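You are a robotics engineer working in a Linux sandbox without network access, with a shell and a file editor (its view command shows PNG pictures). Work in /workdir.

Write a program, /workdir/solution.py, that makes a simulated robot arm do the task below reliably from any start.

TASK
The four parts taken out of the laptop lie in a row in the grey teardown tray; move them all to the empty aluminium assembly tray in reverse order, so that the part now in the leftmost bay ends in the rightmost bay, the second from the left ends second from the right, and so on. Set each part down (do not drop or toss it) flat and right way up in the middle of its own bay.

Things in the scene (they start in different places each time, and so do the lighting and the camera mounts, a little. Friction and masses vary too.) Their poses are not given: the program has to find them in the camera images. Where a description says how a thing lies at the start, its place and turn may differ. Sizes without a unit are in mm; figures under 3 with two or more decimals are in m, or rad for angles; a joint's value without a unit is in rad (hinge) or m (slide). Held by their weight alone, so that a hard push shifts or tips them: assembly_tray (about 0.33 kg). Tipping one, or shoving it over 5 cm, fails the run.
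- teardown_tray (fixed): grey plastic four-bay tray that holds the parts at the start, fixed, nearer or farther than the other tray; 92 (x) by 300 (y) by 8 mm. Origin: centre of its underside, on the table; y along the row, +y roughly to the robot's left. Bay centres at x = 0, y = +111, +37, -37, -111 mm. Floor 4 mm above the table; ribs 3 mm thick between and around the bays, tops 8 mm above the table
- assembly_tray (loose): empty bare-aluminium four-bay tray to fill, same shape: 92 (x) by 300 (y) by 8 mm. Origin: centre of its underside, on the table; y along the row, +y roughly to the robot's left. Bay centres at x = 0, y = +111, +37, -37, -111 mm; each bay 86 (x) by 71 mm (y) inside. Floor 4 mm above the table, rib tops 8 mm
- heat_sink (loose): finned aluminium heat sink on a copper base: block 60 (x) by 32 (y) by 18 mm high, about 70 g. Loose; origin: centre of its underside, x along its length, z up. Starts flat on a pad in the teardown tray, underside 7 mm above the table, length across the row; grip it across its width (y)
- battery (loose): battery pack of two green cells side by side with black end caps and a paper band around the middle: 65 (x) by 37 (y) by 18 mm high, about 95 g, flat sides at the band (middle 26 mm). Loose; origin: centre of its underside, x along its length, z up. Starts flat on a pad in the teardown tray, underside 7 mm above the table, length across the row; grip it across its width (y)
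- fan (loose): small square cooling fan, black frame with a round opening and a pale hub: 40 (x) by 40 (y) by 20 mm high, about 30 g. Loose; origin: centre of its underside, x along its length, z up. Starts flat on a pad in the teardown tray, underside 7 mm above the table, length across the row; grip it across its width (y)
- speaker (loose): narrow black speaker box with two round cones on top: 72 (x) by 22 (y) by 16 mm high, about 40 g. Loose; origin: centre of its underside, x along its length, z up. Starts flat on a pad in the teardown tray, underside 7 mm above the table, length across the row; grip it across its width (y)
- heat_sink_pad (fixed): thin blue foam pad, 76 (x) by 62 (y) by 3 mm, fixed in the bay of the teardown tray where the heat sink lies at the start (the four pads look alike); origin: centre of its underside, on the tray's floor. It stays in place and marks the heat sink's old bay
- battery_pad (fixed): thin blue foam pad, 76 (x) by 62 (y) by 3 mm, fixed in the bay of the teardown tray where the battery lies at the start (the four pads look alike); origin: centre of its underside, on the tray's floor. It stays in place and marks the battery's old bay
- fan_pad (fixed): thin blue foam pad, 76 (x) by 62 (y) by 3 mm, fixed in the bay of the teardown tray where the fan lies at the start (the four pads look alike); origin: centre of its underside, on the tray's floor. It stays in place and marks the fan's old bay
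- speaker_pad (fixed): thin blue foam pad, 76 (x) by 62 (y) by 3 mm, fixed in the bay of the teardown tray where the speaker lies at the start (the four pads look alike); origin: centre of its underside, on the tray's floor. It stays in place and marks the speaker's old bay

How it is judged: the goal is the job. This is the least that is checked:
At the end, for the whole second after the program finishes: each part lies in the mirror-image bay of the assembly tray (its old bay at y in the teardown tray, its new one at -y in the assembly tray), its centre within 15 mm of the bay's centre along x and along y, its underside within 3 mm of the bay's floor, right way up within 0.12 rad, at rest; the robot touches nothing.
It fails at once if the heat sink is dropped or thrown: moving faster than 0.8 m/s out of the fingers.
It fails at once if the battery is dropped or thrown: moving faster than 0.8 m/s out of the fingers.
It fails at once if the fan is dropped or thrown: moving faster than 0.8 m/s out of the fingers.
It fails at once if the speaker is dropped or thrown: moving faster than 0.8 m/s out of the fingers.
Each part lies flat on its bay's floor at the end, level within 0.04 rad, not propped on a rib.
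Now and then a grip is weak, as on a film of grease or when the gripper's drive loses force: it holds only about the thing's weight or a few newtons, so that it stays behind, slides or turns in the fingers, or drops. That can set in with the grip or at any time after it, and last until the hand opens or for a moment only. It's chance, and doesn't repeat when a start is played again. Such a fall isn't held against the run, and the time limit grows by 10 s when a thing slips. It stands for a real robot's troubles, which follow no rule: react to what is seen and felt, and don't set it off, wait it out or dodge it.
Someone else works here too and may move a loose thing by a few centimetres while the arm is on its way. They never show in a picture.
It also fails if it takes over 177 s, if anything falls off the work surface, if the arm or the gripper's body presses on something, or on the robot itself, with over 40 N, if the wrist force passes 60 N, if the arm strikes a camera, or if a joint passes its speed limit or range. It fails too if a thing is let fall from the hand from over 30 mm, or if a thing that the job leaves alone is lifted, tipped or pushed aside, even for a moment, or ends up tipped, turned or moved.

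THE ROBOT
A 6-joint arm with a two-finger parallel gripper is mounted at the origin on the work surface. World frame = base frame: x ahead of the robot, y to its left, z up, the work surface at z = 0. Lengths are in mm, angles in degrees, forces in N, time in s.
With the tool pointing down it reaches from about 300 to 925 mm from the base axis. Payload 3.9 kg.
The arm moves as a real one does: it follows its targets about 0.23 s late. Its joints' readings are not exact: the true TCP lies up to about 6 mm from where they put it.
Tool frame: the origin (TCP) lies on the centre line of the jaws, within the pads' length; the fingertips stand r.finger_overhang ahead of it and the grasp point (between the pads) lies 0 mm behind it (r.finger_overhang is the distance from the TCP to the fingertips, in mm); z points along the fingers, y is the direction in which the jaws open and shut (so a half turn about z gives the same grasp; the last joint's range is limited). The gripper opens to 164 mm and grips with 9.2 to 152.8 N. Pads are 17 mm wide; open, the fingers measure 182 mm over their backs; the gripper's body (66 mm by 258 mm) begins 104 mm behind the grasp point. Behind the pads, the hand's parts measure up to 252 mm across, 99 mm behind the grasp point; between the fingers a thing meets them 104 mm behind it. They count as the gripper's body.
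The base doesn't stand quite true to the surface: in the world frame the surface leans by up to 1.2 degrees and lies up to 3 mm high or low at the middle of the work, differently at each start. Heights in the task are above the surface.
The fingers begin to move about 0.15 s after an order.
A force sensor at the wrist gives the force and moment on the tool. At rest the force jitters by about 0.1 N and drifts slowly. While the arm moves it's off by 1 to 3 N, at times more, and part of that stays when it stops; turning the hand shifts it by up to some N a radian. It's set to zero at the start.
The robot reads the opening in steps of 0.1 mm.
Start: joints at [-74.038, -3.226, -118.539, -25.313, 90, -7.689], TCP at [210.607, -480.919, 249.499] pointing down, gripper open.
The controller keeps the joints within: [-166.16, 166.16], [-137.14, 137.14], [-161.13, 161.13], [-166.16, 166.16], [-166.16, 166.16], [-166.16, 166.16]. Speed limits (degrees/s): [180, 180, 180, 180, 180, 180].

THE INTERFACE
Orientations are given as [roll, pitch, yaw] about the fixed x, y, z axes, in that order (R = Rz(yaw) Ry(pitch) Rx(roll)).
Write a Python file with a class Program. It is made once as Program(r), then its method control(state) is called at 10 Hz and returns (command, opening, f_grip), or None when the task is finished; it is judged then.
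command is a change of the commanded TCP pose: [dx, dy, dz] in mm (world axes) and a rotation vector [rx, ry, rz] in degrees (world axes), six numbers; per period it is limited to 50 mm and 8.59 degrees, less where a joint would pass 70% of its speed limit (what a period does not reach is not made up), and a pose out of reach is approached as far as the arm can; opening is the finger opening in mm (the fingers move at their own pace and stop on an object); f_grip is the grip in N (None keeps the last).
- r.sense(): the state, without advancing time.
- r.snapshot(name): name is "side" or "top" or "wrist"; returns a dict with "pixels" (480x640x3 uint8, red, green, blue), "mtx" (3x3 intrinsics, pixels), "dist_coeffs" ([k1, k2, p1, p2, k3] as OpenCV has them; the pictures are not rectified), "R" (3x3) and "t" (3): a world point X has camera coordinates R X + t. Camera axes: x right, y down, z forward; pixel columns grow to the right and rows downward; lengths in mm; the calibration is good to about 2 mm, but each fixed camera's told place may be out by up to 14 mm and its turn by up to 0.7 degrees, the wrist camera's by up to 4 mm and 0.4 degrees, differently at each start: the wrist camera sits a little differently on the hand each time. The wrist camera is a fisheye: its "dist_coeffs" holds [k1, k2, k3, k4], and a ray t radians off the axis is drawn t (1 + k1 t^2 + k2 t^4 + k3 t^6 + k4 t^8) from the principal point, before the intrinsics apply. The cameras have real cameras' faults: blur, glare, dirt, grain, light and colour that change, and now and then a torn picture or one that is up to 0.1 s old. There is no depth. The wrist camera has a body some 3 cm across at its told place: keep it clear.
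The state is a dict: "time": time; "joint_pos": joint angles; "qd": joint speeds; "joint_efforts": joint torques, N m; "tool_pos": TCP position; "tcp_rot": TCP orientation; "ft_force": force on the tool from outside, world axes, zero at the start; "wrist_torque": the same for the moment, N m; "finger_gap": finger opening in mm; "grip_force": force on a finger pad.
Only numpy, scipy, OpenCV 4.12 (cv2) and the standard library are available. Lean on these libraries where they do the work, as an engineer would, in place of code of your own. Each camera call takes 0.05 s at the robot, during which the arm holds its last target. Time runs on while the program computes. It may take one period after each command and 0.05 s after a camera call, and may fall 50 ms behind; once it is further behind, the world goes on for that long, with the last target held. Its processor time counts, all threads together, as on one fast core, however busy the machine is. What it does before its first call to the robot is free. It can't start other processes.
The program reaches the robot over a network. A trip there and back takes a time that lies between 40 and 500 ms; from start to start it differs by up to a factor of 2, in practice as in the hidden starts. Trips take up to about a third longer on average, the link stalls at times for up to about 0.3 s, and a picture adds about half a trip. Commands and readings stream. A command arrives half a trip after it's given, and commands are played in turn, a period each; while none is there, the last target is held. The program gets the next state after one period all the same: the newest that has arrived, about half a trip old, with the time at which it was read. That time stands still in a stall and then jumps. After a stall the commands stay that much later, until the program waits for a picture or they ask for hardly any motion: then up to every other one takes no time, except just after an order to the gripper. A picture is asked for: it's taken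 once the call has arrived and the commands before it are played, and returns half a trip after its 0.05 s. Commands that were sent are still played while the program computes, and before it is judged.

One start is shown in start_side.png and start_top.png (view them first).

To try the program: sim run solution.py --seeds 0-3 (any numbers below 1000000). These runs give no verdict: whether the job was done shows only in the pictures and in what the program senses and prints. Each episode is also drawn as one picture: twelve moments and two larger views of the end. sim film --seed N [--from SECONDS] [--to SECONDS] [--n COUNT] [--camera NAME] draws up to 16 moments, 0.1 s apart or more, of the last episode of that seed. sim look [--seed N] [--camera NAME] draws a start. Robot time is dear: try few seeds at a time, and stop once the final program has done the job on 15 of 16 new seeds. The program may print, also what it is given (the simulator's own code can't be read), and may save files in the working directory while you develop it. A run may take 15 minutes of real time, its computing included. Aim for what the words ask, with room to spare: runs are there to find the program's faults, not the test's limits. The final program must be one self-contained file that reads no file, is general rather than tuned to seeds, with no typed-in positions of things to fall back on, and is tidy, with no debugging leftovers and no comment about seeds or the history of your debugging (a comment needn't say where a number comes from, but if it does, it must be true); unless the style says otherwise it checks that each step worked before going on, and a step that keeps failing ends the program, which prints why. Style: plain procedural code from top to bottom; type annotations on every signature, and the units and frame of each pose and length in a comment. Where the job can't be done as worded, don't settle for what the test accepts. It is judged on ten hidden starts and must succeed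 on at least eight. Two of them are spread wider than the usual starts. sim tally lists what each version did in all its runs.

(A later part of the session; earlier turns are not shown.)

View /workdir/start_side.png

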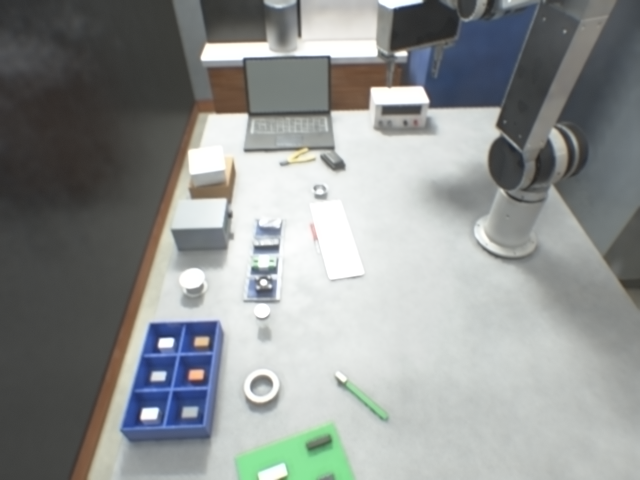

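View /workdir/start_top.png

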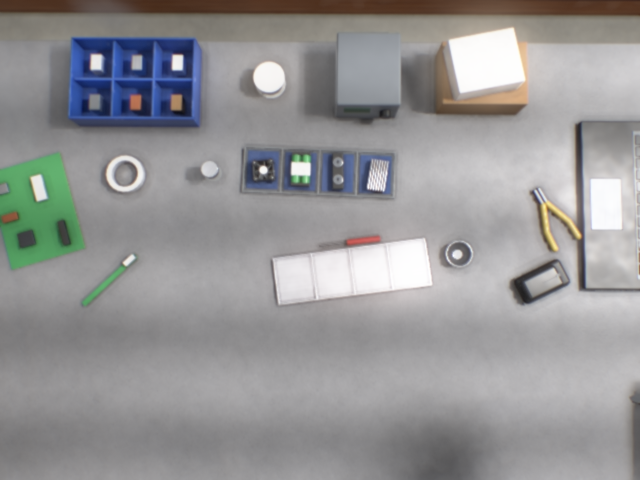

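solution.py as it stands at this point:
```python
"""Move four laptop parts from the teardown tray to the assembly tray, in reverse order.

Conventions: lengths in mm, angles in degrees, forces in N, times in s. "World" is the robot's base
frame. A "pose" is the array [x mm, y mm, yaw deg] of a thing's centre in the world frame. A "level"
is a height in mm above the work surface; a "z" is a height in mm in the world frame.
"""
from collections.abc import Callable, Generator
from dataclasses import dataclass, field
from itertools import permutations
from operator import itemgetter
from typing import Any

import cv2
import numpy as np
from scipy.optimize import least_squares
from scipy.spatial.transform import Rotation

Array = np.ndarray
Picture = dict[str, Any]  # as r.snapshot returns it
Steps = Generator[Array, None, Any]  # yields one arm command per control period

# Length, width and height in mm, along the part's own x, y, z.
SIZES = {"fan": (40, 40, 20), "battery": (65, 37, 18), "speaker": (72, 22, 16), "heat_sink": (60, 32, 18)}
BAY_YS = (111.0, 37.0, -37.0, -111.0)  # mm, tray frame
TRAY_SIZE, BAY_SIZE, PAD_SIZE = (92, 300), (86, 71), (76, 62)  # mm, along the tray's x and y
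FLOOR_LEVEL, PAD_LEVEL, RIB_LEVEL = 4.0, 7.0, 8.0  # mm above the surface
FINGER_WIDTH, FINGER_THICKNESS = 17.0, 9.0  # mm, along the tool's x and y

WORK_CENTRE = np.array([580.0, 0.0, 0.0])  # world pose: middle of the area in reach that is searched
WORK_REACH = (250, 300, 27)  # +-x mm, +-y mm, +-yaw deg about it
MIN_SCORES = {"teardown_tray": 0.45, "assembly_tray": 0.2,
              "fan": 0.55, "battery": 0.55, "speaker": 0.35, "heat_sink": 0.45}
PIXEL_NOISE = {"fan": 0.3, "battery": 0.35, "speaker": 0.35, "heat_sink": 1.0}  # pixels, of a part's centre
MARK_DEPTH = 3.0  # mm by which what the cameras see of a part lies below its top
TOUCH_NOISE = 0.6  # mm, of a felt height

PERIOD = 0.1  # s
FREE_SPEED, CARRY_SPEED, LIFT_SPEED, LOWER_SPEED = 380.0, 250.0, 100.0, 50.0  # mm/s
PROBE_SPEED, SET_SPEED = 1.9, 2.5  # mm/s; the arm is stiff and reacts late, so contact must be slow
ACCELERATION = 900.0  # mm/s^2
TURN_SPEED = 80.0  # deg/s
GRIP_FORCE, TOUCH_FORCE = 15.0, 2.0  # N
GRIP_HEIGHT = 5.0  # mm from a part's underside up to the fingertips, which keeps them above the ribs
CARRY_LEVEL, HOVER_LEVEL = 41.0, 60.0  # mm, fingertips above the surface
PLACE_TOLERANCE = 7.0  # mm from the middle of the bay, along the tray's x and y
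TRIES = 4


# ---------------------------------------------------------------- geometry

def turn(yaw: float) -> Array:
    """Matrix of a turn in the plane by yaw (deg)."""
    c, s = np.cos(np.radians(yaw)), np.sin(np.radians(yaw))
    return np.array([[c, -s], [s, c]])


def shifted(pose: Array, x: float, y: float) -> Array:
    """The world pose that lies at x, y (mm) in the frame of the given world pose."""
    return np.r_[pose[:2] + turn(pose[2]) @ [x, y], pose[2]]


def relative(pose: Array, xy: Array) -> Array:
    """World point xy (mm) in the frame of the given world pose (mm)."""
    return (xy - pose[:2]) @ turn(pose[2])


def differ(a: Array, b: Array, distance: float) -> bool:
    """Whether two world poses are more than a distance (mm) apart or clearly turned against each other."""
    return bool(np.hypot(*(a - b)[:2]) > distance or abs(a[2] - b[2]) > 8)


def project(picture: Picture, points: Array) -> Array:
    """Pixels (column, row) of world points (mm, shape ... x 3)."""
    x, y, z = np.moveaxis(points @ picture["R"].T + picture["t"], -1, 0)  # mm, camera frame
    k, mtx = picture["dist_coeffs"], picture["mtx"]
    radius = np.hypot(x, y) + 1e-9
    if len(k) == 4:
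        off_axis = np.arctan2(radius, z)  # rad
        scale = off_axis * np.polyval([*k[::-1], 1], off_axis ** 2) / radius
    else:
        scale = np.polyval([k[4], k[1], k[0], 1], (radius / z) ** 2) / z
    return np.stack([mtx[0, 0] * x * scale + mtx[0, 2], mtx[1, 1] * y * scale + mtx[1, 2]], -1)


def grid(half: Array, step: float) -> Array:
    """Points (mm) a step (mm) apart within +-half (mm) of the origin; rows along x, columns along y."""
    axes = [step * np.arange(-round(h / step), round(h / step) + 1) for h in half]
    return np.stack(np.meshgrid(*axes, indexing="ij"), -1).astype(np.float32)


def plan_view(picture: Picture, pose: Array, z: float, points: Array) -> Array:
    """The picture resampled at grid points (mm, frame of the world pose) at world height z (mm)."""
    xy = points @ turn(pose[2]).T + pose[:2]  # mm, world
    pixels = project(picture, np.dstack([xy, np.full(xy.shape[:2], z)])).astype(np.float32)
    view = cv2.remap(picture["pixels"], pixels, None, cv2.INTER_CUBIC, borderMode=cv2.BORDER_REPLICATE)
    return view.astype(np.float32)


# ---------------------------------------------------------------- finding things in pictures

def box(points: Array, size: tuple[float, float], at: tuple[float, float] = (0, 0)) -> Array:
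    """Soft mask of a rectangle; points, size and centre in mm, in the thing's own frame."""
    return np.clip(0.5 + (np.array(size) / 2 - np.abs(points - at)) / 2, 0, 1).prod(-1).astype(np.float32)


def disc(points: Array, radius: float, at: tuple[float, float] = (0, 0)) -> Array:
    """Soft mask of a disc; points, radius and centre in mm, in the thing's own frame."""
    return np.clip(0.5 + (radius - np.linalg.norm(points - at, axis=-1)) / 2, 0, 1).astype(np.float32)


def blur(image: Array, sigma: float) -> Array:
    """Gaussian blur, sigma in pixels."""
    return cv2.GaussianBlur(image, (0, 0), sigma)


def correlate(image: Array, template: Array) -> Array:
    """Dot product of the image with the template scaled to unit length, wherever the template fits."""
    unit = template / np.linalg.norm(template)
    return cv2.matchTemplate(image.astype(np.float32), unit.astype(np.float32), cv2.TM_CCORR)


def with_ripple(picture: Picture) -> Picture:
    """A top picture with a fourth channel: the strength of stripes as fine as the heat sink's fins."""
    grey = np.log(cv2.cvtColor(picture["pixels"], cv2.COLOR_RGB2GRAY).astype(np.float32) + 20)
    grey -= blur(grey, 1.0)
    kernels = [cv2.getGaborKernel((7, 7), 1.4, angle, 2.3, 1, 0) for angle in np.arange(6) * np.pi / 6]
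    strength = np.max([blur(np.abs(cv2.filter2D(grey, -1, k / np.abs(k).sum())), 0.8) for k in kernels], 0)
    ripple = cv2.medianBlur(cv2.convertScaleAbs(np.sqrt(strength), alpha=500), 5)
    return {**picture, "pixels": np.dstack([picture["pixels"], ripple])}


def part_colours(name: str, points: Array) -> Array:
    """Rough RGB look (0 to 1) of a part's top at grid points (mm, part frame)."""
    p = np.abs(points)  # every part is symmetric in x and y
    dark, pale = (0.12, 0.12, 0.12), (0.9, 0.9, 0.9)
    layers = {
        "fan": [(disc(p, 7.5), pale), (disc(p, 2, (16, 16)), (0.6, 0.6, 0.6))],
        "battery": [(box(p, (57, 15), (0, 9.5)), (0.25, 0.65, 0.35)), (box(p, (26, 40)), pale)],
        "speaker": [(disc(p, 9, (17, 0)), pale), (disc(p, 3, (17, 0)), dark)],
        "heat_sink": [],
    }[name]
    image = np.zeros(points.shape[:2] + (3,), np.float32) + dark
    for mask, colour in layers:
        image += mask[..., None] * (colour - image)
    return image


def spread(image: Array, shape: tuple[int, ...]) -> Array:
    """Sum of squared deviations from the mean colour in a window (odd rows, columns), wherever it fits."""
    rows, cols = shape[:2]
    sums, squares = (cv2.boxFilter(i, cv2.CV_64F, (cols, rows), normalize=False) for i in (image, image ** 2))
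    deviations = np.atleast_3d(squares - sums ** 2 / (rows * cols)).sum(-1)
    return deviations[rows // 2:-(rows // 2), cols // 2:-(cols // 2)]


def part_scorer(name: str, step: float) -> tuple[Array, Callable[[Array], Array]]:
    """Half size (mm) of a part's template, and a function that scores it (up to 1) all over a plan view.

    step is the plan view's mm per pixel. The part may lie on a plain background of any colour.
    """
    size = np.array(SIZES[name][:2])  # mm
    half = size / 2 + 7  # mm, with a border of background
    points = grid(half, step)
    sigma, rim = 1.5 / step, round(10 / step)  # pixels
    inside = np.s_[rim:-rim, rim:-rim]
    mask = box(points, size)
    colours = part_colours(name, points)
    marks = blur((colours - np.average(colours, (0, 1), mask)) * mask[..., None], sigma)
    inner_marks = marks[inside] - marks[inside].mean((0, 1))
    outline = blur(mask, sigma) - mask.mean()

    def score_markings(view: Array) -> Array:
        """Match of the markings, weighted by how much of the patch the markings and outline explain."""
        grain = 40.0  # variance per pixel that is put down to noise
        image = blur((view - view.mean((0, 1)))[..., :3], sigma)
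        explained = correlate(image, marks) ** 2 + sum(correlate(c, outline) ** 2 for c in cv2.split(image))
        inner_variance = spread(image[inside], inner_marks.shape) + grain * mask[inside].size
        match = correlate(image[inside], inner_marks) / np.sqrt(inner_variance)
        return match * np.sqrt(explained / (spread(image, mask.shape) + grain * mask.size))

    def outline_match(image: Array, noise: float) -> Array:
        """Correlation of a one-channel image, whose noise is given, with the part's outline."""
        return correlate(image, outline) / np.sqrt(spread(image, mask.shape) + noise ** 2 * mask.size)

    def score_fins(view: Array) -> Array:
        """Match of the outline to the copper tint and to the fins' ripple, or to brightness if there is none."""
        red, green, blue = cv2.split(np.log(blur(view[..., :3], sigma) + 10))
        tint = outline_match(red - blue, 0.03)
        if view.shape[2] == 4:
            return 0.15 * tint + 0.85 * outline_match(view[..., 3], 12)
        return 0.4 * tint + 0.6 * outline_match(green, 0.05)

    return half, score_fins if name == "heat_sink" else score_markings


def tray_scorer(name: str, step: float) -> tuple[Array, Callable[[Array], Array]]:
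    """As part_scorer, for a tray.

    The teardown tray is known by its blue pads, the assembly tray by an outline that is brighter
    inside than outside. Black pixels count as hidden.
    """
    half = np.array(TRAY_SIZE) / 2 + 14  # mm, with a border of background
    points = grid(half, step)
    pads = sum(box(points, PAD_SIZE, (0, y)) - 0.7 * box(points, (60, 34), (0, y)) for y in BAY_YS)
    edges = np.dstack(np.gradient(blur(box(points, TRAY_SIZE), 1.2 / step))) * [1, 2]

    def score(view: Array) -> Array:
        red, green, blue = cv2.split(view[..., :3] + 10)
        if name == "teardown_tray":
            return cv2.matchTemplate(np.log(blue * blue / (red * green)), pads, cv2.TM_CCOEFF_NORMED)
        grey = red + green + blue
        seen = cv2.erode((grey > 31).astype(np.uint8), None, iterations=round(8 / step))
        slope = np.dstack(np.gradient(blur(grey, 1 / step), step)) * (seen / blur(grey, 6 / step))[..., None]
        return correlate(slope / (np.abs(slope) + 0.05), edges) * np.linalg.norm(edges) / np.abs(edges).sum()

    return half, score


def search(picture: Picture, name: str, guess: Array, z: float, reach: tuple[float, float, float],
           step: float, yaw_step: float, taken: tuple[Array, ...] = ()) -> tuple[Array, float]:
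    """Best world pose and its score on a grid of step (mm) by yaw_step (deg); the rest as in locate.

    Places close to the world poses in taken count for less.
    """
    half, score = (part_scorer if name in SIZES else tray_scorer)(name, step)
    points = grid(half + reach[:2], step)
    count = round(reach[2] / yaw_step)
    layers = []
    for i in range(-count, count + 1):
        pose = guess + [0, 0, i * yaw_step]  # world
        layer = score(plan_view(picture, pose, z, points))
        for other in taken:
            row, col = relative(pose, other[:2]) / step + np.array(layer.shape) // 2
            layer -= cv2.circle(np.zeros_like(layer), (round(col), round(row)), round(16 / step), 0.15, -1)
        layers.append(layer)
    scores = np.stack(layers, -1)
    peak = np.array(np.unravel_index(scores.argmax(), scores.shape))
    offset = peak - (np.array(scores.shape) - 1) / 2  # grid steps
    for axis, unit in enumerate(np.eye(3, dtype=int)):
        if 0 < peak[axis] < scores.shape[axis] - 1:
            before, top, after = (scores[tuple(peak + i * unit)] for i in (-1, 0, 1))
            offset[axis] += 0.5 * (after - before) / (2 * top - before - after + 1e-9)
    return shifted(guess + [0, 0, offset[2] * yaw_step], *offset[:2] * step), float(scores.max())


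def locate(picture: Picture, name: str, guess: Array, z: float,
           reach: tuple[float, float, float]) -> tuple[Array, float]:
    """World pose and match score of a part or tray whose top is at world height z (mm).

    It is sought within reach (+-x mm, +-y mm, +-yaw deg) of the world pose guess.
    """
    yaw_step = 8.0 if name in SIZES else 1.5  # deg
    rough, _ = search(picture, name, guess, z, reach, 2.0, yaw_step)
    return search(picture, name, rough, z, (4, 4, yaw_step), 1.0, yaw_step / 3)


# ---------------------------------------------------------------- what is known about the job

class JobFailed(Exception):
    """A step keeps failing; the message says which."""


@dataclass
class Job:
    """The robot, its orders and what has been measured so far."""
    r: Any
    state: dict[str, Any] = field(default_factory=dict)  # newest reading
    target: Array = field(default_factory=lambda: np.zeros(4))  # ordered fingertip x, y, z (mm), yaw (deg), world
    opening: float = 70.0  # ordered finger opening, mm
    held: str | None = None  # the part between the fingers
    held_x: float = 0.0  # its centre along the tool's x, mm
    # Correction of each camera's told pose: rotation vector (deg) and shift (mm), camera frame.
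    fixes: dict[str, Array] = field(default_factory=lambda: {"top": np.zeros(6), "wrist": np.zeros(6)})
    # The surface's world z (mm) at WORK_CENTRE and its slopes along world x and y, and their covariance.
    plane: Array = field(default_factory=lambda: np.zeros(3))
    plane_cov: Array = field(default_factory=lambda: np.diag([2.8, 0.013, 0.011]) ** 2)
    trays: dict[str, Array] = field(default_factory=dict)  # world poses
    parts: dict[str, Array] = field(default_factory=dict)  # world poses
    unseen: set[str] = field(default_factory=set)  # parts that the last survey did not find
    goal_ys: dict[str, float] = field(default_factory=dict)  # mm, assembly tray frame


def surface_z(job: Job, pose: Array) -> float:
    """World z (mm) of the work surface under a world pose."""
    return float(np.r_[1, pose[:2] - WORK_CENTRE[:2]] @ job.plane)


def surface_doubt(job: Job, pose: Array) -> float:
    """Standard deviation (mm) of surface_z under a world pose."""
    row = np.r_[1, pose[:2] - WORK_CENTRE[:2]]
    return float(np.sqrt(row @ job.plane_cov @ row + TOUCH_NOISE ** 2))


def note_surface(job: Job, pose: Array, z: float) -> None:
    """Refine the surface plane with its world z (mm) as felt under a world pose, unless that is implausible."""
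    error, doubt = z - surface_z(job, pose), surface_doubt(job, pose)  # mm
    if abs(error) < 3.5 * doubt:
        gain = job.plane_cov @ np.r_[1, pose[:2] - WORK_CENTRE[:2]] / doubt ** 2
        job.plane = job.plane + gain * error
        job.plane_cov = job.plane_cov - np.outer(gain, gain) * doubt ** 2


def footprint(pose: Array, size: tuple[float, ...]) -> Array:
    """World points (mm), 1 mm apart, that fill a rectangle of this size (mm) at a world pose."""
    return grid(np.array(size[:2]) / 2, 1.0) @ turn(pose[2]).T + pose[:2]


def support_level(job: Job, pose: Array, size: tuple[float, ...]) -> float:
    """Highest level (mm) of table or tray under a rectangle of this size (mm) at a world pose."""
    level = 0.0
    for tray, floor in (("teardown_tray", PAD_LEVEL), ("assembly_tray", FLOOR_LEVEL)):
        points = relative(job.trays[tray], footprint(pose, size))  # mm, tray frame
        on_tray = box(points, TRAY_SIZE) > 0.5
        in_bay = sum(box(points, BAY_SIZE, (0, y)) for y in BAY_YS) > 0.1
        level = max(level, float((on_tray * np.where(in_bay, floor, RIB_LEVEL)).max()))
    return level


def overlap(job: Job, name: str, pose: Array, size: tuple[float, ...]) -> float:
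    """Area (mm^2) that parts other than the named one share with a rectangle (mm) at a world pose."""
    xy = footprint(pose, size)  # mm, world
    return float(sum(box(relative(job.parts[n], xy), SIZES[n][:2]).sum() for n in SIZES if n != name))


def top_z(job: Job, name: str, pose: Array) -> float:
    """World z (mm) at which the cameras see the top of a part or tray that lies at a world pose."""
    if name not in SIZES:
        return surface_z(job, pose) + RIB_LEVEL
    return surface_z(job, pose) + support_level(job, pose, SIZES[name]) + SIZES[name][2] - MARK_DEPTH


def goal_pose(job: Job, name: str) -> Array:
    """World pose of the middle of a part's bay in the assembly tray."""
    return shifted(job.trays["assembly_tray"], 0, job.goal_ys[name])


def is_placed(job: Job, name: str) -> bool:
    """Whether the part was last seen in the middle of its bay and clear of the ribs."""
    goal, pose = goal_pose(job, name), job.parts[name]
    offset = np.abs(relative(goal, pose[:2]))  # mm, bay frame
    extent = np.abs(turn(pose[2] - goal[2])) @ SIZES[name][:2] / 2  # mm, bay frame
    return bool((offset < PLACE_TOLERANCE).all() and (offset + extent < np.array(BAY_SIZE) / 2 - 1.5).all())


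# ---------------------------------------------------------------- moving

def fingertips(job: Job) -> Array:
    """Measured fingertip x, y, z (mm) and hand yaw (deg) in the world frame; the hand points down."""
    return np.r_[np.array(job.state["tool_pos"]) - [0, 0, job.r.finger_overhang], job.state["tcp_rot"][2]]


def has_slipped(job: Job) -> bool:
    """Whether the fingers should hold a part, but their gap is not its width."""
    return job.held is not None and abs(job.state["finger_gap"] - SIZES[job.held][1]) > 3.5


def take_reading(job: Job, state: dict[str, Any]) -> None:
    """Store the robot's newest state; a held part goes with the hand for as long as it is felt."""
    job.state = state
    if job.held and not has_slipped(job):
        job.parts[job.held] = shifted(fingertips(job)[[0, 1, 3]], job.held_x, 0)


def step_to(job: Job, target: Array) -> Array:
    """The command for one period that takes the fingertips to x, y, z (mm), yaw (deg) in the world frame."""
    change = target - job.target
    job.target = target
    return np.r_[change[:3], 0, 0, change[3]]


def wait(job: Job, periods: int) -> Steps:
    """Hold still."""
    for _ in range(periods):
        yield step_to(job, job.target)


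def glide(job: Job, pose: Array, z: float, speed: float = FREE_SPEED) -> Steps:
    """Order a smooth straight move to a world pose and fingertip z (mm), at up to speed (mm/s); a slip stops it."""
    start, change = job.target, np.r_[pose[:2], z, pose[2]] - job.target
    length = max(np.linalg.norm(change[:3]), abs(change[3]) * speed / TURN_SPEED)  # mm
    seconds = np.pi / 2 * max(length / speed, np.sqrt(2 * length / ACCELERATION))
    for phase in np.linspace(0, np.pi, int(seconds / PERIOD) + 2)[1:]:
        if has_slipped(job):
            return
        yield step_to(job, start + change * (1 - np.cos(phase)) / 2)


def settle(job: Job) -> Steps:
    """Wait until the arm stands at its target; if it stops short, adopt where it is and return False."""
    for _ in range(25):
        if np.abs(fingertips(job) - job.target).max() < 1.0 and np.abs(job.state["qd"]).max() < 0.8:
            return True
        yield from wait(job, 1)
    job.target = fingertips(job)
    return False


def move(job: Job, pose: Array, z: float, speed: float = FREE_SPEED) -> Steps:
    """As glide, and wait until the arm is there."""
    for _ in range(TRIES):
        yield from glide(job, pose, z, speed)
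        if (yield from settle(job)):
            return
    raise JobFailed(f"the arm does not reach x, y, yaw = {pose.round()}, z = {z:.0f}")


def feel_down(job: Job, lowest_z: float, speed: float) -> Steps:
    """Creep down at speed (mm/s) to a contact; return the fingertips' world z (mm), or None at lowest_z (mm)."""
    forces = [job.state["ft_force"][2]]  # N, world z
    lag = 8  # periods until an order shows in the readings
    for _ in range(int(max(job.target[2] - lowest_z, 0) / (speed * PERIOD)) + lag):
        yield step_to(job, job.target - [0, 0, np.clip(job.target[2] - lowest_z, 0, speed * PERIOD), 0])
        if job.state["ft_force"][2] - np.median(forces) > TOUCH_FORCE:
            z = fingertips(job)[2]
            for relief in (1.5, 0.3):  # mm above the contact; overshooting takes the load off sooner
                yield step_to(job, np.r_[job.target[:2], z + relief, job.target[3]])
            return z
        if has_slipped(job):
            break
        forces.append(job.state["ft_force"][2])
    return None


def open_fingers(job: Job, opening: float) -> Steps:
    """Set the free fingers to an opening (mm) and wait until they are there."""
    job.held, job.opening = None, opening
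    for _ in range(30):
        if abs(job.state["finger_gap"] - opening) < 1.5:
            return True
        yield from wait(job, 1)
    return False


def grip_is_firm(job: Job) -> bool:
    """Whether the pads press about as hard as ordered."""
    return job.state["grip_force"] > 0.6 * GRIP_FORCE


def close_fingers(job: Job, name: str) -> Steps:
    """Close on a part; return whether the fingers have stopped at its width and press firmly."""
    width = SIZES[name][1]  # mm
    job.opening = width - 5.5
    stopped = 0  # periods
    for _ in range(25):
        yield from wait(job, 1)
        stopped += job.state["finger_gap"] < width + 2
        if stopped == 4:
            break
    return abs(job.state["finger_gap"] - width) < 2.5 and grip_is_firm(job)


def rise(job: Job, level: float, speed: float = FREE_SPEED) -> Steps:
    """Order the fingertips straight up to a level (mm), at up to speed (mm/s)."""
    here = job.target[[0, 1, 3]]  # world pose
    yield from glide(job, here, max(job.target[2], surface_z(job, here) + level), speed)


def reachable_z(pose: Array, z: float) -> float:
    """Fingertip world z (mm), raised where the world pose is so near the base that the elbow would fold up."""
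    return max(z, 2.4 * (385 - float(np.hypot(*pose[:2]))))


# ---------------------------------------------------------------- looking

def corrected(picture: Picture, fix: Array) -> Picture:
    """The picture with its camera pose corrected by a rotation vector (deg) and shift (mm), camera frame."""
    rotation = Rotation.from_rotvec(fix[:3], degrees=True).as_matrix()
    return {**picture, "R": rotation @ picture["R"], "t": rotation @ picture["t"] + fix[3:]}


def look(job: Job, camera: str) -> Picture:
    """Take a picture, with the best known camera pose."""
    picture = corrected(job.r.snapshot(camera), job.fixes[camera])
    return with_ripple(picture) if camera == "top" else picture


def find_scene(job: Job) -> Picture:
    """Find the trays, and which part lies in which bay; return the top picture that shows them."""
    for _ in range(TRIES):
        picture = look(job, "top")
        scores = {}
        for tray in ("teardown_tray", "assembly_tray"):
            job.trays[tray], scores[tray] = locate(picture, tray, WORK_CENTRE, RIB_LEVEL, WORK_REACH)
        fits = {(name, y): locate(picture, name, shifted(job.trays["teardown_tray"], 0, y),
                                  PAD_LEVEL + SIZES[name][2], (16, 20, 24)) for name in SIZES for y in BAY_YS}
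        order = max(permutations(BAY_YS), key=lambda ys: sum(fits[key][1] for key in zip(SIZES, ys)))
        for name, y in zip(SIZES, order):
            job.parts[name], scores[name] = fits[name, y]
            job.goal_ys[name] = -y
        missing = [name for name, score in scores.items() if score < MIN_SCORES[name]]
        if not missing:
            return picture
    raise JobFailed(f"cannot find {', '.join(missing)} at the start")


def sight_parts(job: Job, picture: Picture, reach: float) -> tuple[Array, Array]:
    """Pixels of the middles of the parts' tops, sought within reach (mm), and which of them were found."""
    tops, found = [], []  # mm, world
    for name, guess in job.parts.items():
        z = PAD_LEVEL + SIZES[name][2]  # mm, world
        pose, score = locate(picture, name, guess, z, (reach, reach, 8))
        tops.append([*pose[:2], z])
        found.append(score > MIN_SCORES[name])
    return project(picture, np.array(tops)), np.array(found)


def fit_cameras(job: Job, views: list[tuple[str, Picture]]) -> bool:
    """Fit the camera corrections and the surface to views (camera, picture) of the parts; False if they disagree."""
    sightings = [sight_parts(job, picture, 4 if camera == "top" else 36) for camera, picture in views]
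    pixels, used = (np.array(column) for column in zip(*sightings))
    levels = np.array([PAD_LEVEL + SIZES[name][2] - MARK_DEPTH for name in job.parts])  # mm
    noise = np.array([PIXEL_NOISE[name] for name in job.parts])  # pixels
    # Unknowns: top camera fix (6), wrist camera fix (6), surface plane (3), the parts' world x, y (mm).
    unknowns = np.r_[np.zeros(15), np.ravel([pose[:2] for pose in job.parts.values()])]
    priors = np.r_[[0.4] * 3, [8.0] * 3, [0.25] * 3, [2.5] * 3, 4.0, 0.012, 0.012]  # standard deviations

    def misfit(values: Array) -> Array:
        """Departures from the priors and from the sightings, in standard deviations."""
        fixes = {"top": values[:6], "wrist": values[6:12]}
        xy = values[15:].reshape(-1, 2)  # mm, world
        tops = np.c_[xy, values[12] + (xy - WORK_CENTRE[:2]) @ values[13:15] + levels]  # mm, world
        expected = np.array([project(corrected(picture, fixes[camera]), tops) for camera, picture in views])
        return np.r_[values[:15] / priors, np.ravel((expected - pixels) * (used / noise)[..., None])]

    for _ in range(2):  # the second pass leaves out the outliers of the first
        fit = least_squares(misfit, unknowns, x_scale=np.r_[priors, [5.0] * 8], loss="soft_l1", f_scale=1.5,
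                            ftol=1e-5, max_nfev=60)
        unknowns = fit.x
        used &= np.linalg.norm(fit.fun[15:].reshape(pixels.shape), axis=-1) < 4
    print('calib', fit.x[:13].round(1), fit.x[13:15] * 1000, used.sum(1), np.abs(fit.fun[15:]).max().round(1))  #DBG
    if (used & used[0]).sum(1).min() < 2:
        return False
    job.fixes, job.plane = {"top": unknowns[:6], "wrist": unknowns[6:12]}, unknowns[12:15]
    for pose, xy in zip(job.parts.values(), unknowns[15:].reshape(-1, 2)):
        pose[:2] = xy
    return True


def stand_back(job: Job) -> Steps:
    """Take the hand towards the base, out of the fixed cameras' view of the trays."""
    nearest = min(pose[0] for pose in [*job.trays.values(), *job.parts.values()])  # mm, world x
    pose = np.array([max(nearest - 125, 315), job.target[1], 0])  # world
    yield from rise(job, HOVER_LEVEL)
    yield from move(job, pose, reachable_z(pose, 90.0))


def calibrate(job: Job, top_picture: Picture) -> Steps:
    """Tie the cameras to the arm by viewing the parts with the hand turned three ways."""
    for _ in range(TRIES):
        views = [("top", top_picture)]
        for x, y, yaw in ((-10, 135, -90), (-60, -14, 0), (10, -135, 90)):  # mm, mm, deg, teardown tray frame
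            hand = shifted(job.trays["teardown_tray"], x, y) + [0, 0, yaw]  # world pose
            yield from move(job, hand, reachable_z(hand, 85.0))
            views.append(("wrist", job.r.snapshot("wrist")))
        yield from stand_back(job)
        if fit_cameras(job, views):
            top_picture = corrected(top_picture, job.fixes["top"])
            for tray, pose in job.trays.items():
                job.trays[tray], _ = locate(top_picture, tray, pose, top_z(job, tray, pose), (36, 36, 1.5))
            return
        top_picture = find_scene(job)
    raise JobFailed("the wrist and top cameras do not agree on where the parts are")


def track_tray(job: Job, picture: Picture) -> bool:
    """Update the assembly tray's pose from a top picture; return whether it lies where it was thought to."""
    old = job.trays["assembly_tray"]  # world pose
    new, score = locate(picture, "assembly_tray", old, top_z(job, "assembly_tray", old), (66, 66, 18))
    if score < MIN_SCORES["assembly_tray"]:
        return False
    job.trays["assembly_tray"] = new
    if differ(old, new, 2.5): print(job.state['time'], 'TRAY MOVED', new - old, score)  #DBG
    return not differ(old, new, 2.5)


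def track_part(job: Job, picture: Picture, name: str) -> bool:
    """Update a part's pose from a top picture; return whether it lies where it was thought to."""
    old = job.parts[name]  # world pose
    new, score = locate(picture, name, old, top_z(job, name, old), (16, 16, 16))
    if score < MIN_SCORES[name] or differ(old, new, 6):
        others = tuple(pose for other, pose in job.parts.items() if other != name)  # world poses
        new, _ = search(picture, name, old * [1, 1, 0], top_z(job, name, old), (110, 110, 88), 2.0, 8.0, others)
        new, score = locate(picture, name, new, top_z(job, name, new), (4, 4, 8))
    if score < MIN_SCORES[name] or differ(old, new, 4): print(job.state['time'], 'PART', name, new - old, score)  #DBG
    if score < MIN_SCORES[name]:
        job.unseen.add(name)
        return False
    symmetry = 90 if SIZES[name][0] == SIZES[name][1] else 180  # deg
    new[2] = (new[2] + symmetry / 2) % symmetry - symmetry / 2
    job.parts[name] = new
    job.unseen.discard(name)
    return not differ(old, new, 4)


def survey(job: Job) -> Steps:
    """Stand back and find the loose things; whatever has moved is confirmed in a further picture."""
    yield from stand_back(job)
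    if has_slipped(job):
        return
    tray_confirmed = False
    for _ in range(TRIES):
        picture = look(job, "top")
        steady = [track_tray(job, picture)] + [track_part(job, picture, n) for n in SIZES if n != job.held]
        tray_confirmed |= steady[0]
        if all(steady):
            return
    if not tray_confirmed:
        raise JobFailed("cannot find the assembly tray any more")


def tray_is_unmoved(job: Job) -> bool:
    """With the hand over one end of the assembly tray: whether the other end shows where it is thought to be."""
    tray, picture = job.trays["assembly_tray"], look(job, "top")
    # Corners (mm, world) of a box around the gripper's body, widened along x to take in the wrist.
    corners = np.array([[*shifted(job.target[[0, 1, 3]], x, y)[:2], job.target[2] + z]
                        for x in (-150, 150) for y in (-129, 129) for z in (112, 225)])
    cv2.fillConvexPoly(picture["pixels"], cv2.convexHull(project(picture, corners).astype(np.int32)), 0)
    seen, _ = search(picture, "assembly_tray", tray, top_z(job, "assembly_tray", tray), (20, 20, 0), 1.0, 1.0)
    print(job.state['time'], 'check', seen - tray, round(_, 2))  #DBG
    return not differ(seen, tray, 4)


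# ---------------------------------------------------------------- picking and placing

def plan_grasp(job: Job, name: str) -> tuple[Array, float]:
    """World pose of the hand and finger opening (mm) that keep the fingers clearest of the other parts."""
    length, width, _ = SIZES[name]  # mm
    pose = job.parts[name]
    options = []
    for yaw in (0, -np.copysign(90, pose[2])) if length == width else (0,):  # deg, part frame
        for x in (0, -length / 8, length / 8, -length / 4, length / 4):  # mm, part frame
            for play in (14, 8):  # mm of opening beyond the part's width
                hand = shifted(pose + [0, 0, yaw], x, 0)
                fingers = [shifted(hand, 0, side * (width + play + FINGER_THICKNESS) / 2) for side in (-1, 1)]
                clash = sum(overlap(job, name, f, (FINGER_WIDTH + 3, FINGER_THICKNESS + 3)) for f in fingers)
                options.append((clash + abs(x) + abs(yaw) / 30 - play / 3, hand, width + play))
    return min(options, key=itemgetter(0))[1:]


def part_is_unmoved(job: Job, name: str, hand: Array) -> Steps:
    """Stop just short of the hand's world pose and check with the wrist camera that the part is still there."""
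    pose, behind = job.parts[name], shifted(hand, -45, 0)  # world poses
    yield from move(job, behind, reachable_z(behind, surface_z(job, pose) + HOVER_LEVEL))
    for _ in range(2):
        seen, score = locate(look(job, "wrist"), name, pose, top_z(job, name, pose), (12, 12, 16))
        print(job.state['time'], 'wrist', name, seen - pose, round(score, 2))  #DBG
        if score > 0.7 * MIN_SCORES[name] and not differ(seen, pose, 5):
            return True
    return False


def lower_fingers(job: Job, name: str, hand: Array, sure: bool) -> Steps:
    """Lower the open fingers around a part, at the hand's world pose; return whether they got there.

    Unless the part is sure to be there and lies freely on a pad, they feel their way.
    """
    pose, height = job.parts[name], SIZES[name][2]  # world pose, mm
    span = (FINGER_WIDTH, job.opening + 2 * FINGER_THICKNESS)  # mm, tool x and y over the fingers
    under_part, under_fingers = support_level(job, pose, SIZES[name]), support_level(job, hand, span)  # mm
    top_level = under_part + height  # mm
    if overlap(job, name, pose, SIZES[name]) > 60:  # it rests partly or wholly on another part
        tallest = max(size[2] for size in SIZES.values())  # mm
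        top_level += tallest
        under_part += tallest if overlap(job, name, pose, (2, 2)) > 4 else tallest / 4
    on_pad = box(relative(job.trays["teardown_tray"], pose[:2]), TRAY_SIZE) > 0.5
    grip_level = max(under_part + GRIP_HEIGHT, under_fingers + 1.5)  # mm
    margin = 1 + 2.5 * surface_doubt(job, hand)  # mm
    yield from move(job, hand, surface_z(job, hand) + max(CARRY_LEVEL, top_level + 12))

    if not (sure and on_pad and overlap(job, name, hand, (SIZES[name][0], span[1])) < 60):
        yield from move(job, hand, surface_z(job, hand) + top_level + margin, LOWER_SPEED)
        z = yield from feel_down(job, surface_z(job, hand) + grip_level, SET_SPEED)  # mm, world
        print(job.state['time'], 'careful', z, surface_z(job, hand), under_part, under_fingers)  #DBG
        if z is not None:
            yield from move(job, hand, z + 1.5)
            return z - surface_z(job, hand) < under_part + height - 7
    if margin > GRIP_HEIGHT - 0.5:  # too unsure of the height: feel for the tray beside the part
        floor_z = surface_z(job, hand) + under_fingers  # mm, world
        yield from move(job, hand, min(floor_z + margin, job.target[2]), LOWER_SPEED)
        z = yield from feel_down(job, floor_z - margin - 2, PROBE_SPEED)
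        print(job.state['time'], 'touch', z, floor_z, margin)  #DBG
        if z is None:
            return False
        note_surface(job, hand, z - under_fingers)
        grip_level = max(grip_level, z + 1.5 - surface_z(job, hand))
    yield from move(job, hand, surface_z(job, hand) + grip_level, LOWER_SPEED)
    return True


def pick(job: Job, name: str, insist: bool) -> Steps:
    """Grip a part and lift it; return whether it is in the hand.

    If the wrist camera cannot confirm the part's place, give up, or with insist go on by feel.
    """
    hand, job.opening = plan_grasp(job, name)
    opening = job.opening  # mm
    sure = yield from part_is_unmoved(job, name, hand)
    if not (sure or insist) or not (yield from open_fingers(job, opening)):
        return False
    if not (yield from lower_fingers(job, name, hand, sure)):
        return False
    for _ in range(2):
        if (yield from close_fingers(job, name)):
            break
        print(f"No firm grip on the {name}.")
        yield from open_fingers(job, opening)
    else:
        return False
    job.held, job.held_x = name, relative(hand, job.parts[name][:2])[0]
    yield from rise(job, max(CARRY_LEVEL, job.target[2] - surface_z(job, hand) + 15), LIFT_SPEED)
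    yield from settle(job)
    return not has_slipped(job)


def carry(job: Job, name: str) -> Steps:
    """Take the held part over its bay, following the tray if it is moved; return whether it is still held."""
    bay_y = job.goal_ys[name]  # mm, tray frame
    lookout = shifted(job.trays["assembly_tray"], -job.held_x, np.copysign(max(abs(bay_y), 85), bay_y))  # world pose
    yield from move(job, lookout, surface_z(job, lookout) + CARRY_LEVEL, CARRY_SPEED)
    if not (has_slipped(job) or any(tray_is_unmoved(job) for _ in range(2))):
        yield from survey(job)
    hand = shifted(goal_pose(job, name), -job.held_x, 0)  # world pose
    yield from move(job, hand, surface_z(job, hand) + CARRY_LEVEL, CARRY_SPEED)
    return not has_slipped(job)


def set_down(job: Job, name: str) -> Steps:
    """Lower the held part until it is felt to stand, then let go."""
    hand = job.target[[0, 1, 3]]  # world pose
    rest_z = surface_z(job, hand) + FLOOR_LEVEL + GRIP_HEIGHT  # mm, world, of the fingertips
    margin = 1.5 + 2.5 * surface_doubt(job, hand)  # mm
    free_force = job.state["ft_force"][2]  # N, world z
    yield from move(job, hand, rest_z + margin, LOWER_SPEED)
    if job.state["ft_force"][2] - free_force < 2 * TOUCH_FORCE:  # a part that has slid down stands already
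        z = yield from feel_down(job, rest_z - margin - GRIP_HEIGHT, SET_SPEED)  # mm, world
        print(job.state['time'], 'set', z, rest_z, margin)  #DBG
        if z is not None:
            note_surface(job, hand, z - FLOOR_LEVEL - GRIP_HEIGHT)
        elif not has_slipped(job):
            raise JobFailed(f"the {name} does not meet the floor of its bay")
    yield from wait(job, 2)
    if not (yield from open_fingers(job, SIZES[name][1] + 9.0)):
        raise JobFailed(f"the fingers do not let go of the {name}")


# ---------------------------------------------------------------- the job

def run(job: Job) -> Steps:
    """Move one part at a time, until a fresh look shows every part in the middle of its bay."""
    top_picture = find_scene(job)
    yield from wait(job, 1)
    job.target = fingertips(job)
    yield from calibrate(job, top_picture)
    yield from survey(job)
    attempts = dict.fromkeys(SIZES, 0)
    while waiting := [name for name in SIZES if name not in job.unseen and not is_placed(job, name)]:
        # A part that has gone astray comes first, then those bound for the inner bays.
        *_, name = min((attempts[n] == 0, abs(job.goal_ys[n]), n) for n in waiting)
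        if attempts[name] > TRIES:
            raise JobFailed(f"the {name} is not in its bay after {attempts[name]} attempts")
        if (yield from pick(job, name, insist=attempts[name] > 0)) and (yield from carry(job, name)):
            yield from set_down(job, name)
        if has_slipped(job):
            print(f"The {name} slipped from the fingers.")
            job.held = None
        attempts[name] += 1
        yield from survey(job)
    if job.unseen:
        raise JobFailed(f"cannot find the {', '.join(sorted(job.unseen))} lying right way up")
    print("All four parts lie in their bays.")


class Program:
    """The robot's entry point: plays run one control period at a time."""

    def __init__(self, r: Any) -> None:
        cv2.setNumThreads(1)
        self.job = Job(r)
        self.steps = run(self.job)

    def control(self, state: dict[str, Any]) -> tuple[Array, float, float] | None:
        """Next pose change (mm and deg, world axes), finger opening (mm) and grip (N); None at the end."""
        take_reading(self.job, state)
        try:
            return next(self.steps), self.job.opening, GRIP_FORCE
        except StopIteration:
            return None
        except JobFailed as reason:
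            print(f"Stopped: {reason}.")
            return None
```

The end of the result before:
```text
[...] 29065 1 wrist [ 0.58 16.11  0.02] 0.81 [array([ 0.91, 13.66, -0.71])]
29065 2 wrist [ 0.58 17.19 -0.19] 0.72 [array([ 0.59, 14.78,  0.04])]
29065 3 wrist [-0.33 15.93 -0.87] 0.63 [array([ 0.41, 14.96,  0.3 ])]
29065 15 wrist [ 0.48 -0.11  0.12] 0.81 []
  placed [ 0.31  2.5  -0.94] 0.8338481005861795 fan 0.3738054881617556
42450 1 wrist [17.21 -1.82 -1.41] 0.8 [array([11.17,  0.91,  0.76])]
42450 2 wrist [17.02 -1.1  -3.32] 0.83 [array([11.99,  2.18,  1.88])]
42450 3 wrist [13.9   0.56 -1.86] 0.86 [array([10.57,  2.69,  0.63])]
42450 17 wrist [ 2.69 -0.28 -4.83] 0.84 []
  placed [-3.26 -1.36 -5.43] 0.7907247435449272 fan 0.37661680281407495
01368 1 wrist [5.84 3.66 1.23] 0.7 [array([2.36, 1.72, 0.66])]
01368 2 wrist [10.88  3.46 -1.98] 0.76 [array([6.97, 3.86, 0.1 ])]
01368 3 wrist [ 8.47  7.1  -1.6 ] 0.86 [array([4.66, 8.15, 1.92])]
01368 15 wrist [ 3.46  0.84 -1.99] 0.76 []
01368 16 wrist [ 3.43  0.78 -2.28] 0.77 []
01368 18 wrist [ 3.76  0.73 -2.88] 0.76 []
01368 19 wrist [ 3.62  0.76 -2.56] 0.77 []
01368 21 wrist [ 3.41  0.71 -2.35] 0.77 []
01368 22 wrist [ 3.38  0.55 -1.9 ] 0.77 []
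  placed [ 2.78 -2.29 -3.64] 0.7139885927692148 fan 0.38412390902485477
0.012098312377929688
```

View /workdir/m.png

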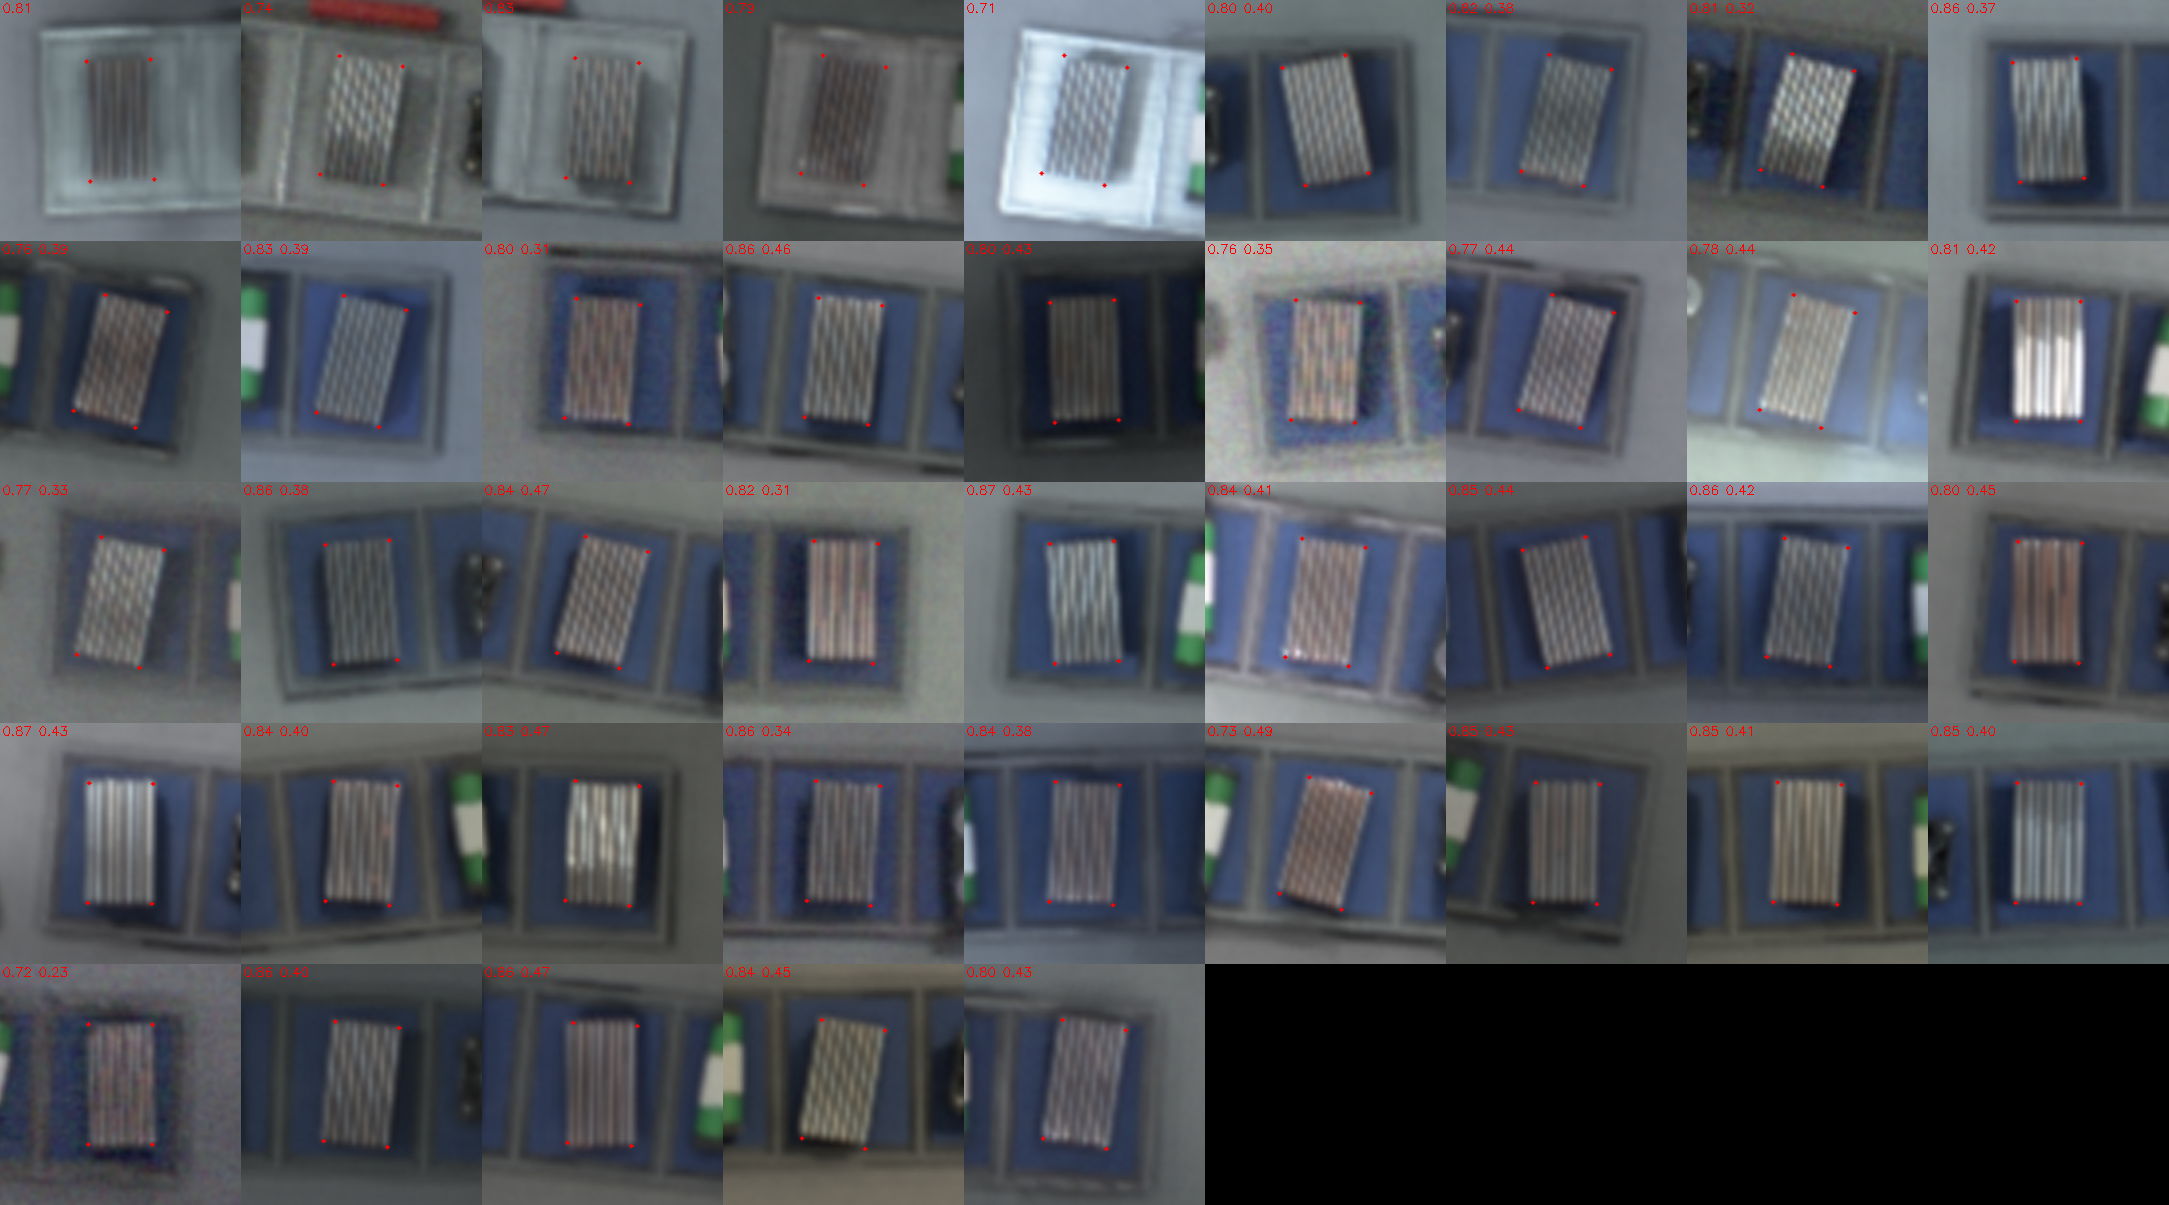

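```bash
cd /workdir; sed -i 's/"heat_sink": 0.45}/"heat_sink": 0.5}/' solution.py; cat solution.py wrap.py > dev.py; sim run dev.py --seeds 5-9
```

```text
seed 5: ran (110.79 s, 4.72 s of it while the program computed)
  peaks (forces smoothed over 0.04 s; joint_speed as a share of its limit): {'wrist_N': 16.14, 'joint_speed': 0.49}
  printed:
    ID 01368
    calib [-0.1  0.1  0.5  2.   1.6  4.8  0.1  0.   0.   1.1 -2.5 -1.4  1.2] [0.44 3.21] [4 4 4 4] 0.9
    20.2167 wrist battery [0.43 0.42 1.23] 0.79
    29.2417 touch 8.532497829106315 9.20510720838532 8.24595558441792
    34.95 check [ 0.05 -0.19  0.  ] 0.22
    41.7917 set 13.354636152293764 10.257052782802658 9.143264289185188
    48.075 wrist speaker [ 0.61 -1.62  1.65] 0.38
    55.8333 check [-0.24 -0.09  0.  ] 0.14
    63.825 set 7.293698659108088 12.439919024528898 3.932653904631679
    69.7833 wrist fan [-0.67  0.02 -0.74] 0.73
    77.525 check [-0.33 -0.12  0.  ] 0.17
    83.4083 set 9.829391046992477 11.646713113267126 4.965999028198895
    89.5917 wrist heat_sink [ 2.79  0.29 -0.14] 0.75
    No firm grip on the heat_sink.
    100.4083 check [-0.07 -0.13  0.  ] 0.24
    105.2167 set 14.583989451432483 14.454385140685641 4.115326012048334
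    All four parts lie in their bays.
    final fan[-0.6  1.1 -0.4] battery[ 2.2  0.  -0. ] speaker[ 0.7 -0.5 -0.7] heat_sink[ 3.9 -0.9 -0.7]
seed 6: ran (119.9 s, 5.38 s of it while the program computed)
  peaks (forces smoothed over 0.04 s; joint_speed as a share of its limit): {'wrist_N': 13.31, 'joint_speed': 0.51}
  printed:
    ID 15070
    calib [-0.2  0.2  0.   3.8  3.3  5.7 -0.1  0.   0.   0.7  0.1 -1.7  2.8] [-2.06 14.6 ] [4 4 4 4] 0.9
    19.825 wrist battery [-0.57 -1.61 -0.12] 0.9
    28.1333 touch 12.832776899445825 11.473711817129274 9.367004469713752
    33.4417 check [-0.71 -6.95  0.  ] 0.1
    33.4417 check [-0.79 -6.71  0.  ] 0.1
    46.6 set 12.95444771161874 13.993433718390978 7.905885847727578
    52.7333 wrist speaker [-0.39 -0.4  -0.25] 0.51
    60.8417 check [-0.51  0.46  0.  ] 0.2
    67.4167 set 12.36994361397916 14.121075024338197 4.372846849095875
    73.9167 wrist fan [-0.53 -0.26  0.35] 0.65
    82.525 check [-0.28  0.22  0.  ] 0.22
    87.2333 set 13.407456910732297 13.166098218840073 4.298332119284504
    93.1917 wrist heat_sink [1.91 0.62 1.18] 0.73
    No firm grip on the heat_sink.
    103.0917 check [-0.46 -6.42  0.  ] 0.11
    103.0917 check [-0.49 -6.32  0.  ] 0.11
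    114.0417 set 12.771831390575777 12.111232843731255 3.9704162160250833
    All four parts lie in their bays.
    final fan[0.4 0.7 0.2] battery[ 1.2 -0.2  0.1] speaker[ 1.1 -0.  -0.6] heat_sink[ 0.7  0.3 -0.9]
seed 7: ran (101.4 s, 4.69 s of it while the program computed)
  peaks (forces smoothed over 0.04 s; joint_speed as a share of its limit): {'wrist_N': 13.88, 'joint_speed': 0.49}
  printed:
    ID 01195
    calib [-0.1  0.2  0.1  2.8  1.7  5.3 -0.1 -0.  -0.1 -1.   0.5 -1.   1.5] [ 0.98 28.22] [4 4 4 4] 1.3
    18.9333 wrist heat_sink [ 3.69 -0.17  0.79] 0.81
    26.4917 touch 12.234166095269334 10.689687741509069 8.478165653412676
    31.1833 check [-0.2  0.4  0. ] 0.21
    38.65 set 13.60392414930002 15.68266684306585 6.974349170517065
    44.15 wrist speaker [-0.24 -0.29 -0.44] 0.71
    51.0333 check [ 0.13 -0.39  0.  ] 0.15
    56.175 set 13.03952667720812 11.852420246304407 4.139876021259995
    62.2 wrist battery [-0.19 -0.06  0.02] 0.94
    68.9667 touch 15.158344489921308 15.994474989686045 4.590288939937185
    74.0667 check [ 0.16 -0.44  0.  ] 0.18
    78.7167 set 10.850191302496995 11.635005080522626 3.722535449872167
    84.35 wrist fan [-0.07 -0.51  0.44] 0.74
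    91.725 check [-0.05  0.28  0.  ] 0.22
    96.3917 set 14.33020597138987 15.181597305114025 3.7625442944227596
    All four parts lie in their bays.
    final fan[-1.3 -1.7  1. ] battery[-1.2  0.2  0.1] speaker[-1.  -0.5 -0.4] heat_sink[-0.5 -2.   1.4]
seed 8: ran (101.62 s, 4.55 s of it while the program computed)
  peaks (forces smoothed over 0.04 s; joint_speed as a share of its limit): {'wrist_N': 16.0, 'joint_speed': 0.52}
  printed:
    ID 79849
    calib [-0.   0.2  0.2  5.1  0.7  3.8 -0.1 -0.   0.  -0.2  1.  -0.5  0.9] [-0.95  2.86] [4 4 4 4] 0.8
    18.3667 wrist battery [ 0.02 -1.08 -0.09] 0.87
    26.5 touch 9.898463481244086 8.214395068240115 9.273523480893338
    32.2917 check [0.04 0.64 0.  ] 0.25
    39.375 set 12.139329948488712 10.105976986078783 9.66350858865755
    45.3667 wrist fan [0.91 0.9  0.76] 0.7
    52.7417 check [-0.18 -0.    0.  ] 0.12
    58.475 set 11.879565524613025 12.074234427438649 4.02954024446314
    64.8417 wrist heat_sink [ 0.6  -1.32 -0.37] 0.8
    73.3083 check [0.05 0.33 0.  ] 0.29
    77.85 set 12.378344068207458 12.0802774537139 4.265187964434533
    83.7833 wrist speaker [ 0.8   0.25 -0.12] 0.45
    91.225 check [-0.05 -0.06  0.  ] 0.15
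    95.7833 set 11.896596600406017 11.767661084718197 3.9468057229044424
    All four parts lie in their bays.
    final fan[-0.2 -1.3 -0.2] battery[-0.9 -1.9 -0.5] speaker[ 1.4 -0.9  0.4] heat_sink[-2.5 -2.  -1.4]
seed 9: ran (97.56 s, 4.58 s of it while the program computed)
  peaks (forces smoothed over 0.04 s; joint_speed as a share of its limit): {'wrist_N': 17.03, 'joint_speed': 0.49}
  printed:
    ID 28682
    calib [ 0.3 -0.1  0.2 -0.7 -5.8  4.8  0.   0.1 -0.1  1.5 -0.5 -1.1  1.4] [ 1.05 -1.36] [4 4 4 4] 0.6
    19.8083 wrist fan [-0.26  0.27  0.9 ] 0.81
    28.8667 touch 7.991162424326568 9.327070656818325 8.785672336787526
    33.8583 check [-0.16  0.63  0.  ] 0.15
    39.8167 set 12.074995423644506 9.563487987834431 8.056803724248148
    45.3833 wrist speaker [-0.05  0.28  0.55] 0.59
    52.2333 check [ 0.26 -0.8   0.  ] 0.18
    57.475 set 11.854339109953468 11.376414608536942 4.0871567271519655
    63.0917 wrist battery [0.21 0.05 0.17] 0.92
    70.2417 check [ 0.41 -0.64  0.  ] 0.21
    74.6917 set 11.164047148344356 11.315289691827296 4.228689226700954
    80.2667 wrist heat_sink [-0.1   0.94 -2.69] 0.73
    88.2167 check [-0.15  0.59  0.  ] 0.15
    92.55 set 12.703946545191911 12.519123372443179 4.04575239981272
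    All four parts lie in their bays.
    final fan[-1.3  2.3  0. ] battery[ 0.5  2.4 -0.3] speaker[-0.6  1.3 -0.2] heat_sink[-2.4  2.1 -0.8]
seed 5 drawn, picture: /workdir/pics/film_11_5.png
seed 6 drawn, picture: /workdir/pics/film_11_6.png
seed 7 drawn, picture: /workdir/pics/film_11_7.png
seed 8 drawn, picture: /workdir/pics/film_11_8.png
seed 9 drawn, picture: /workdir/pics/film_11_9.png
5 run
```

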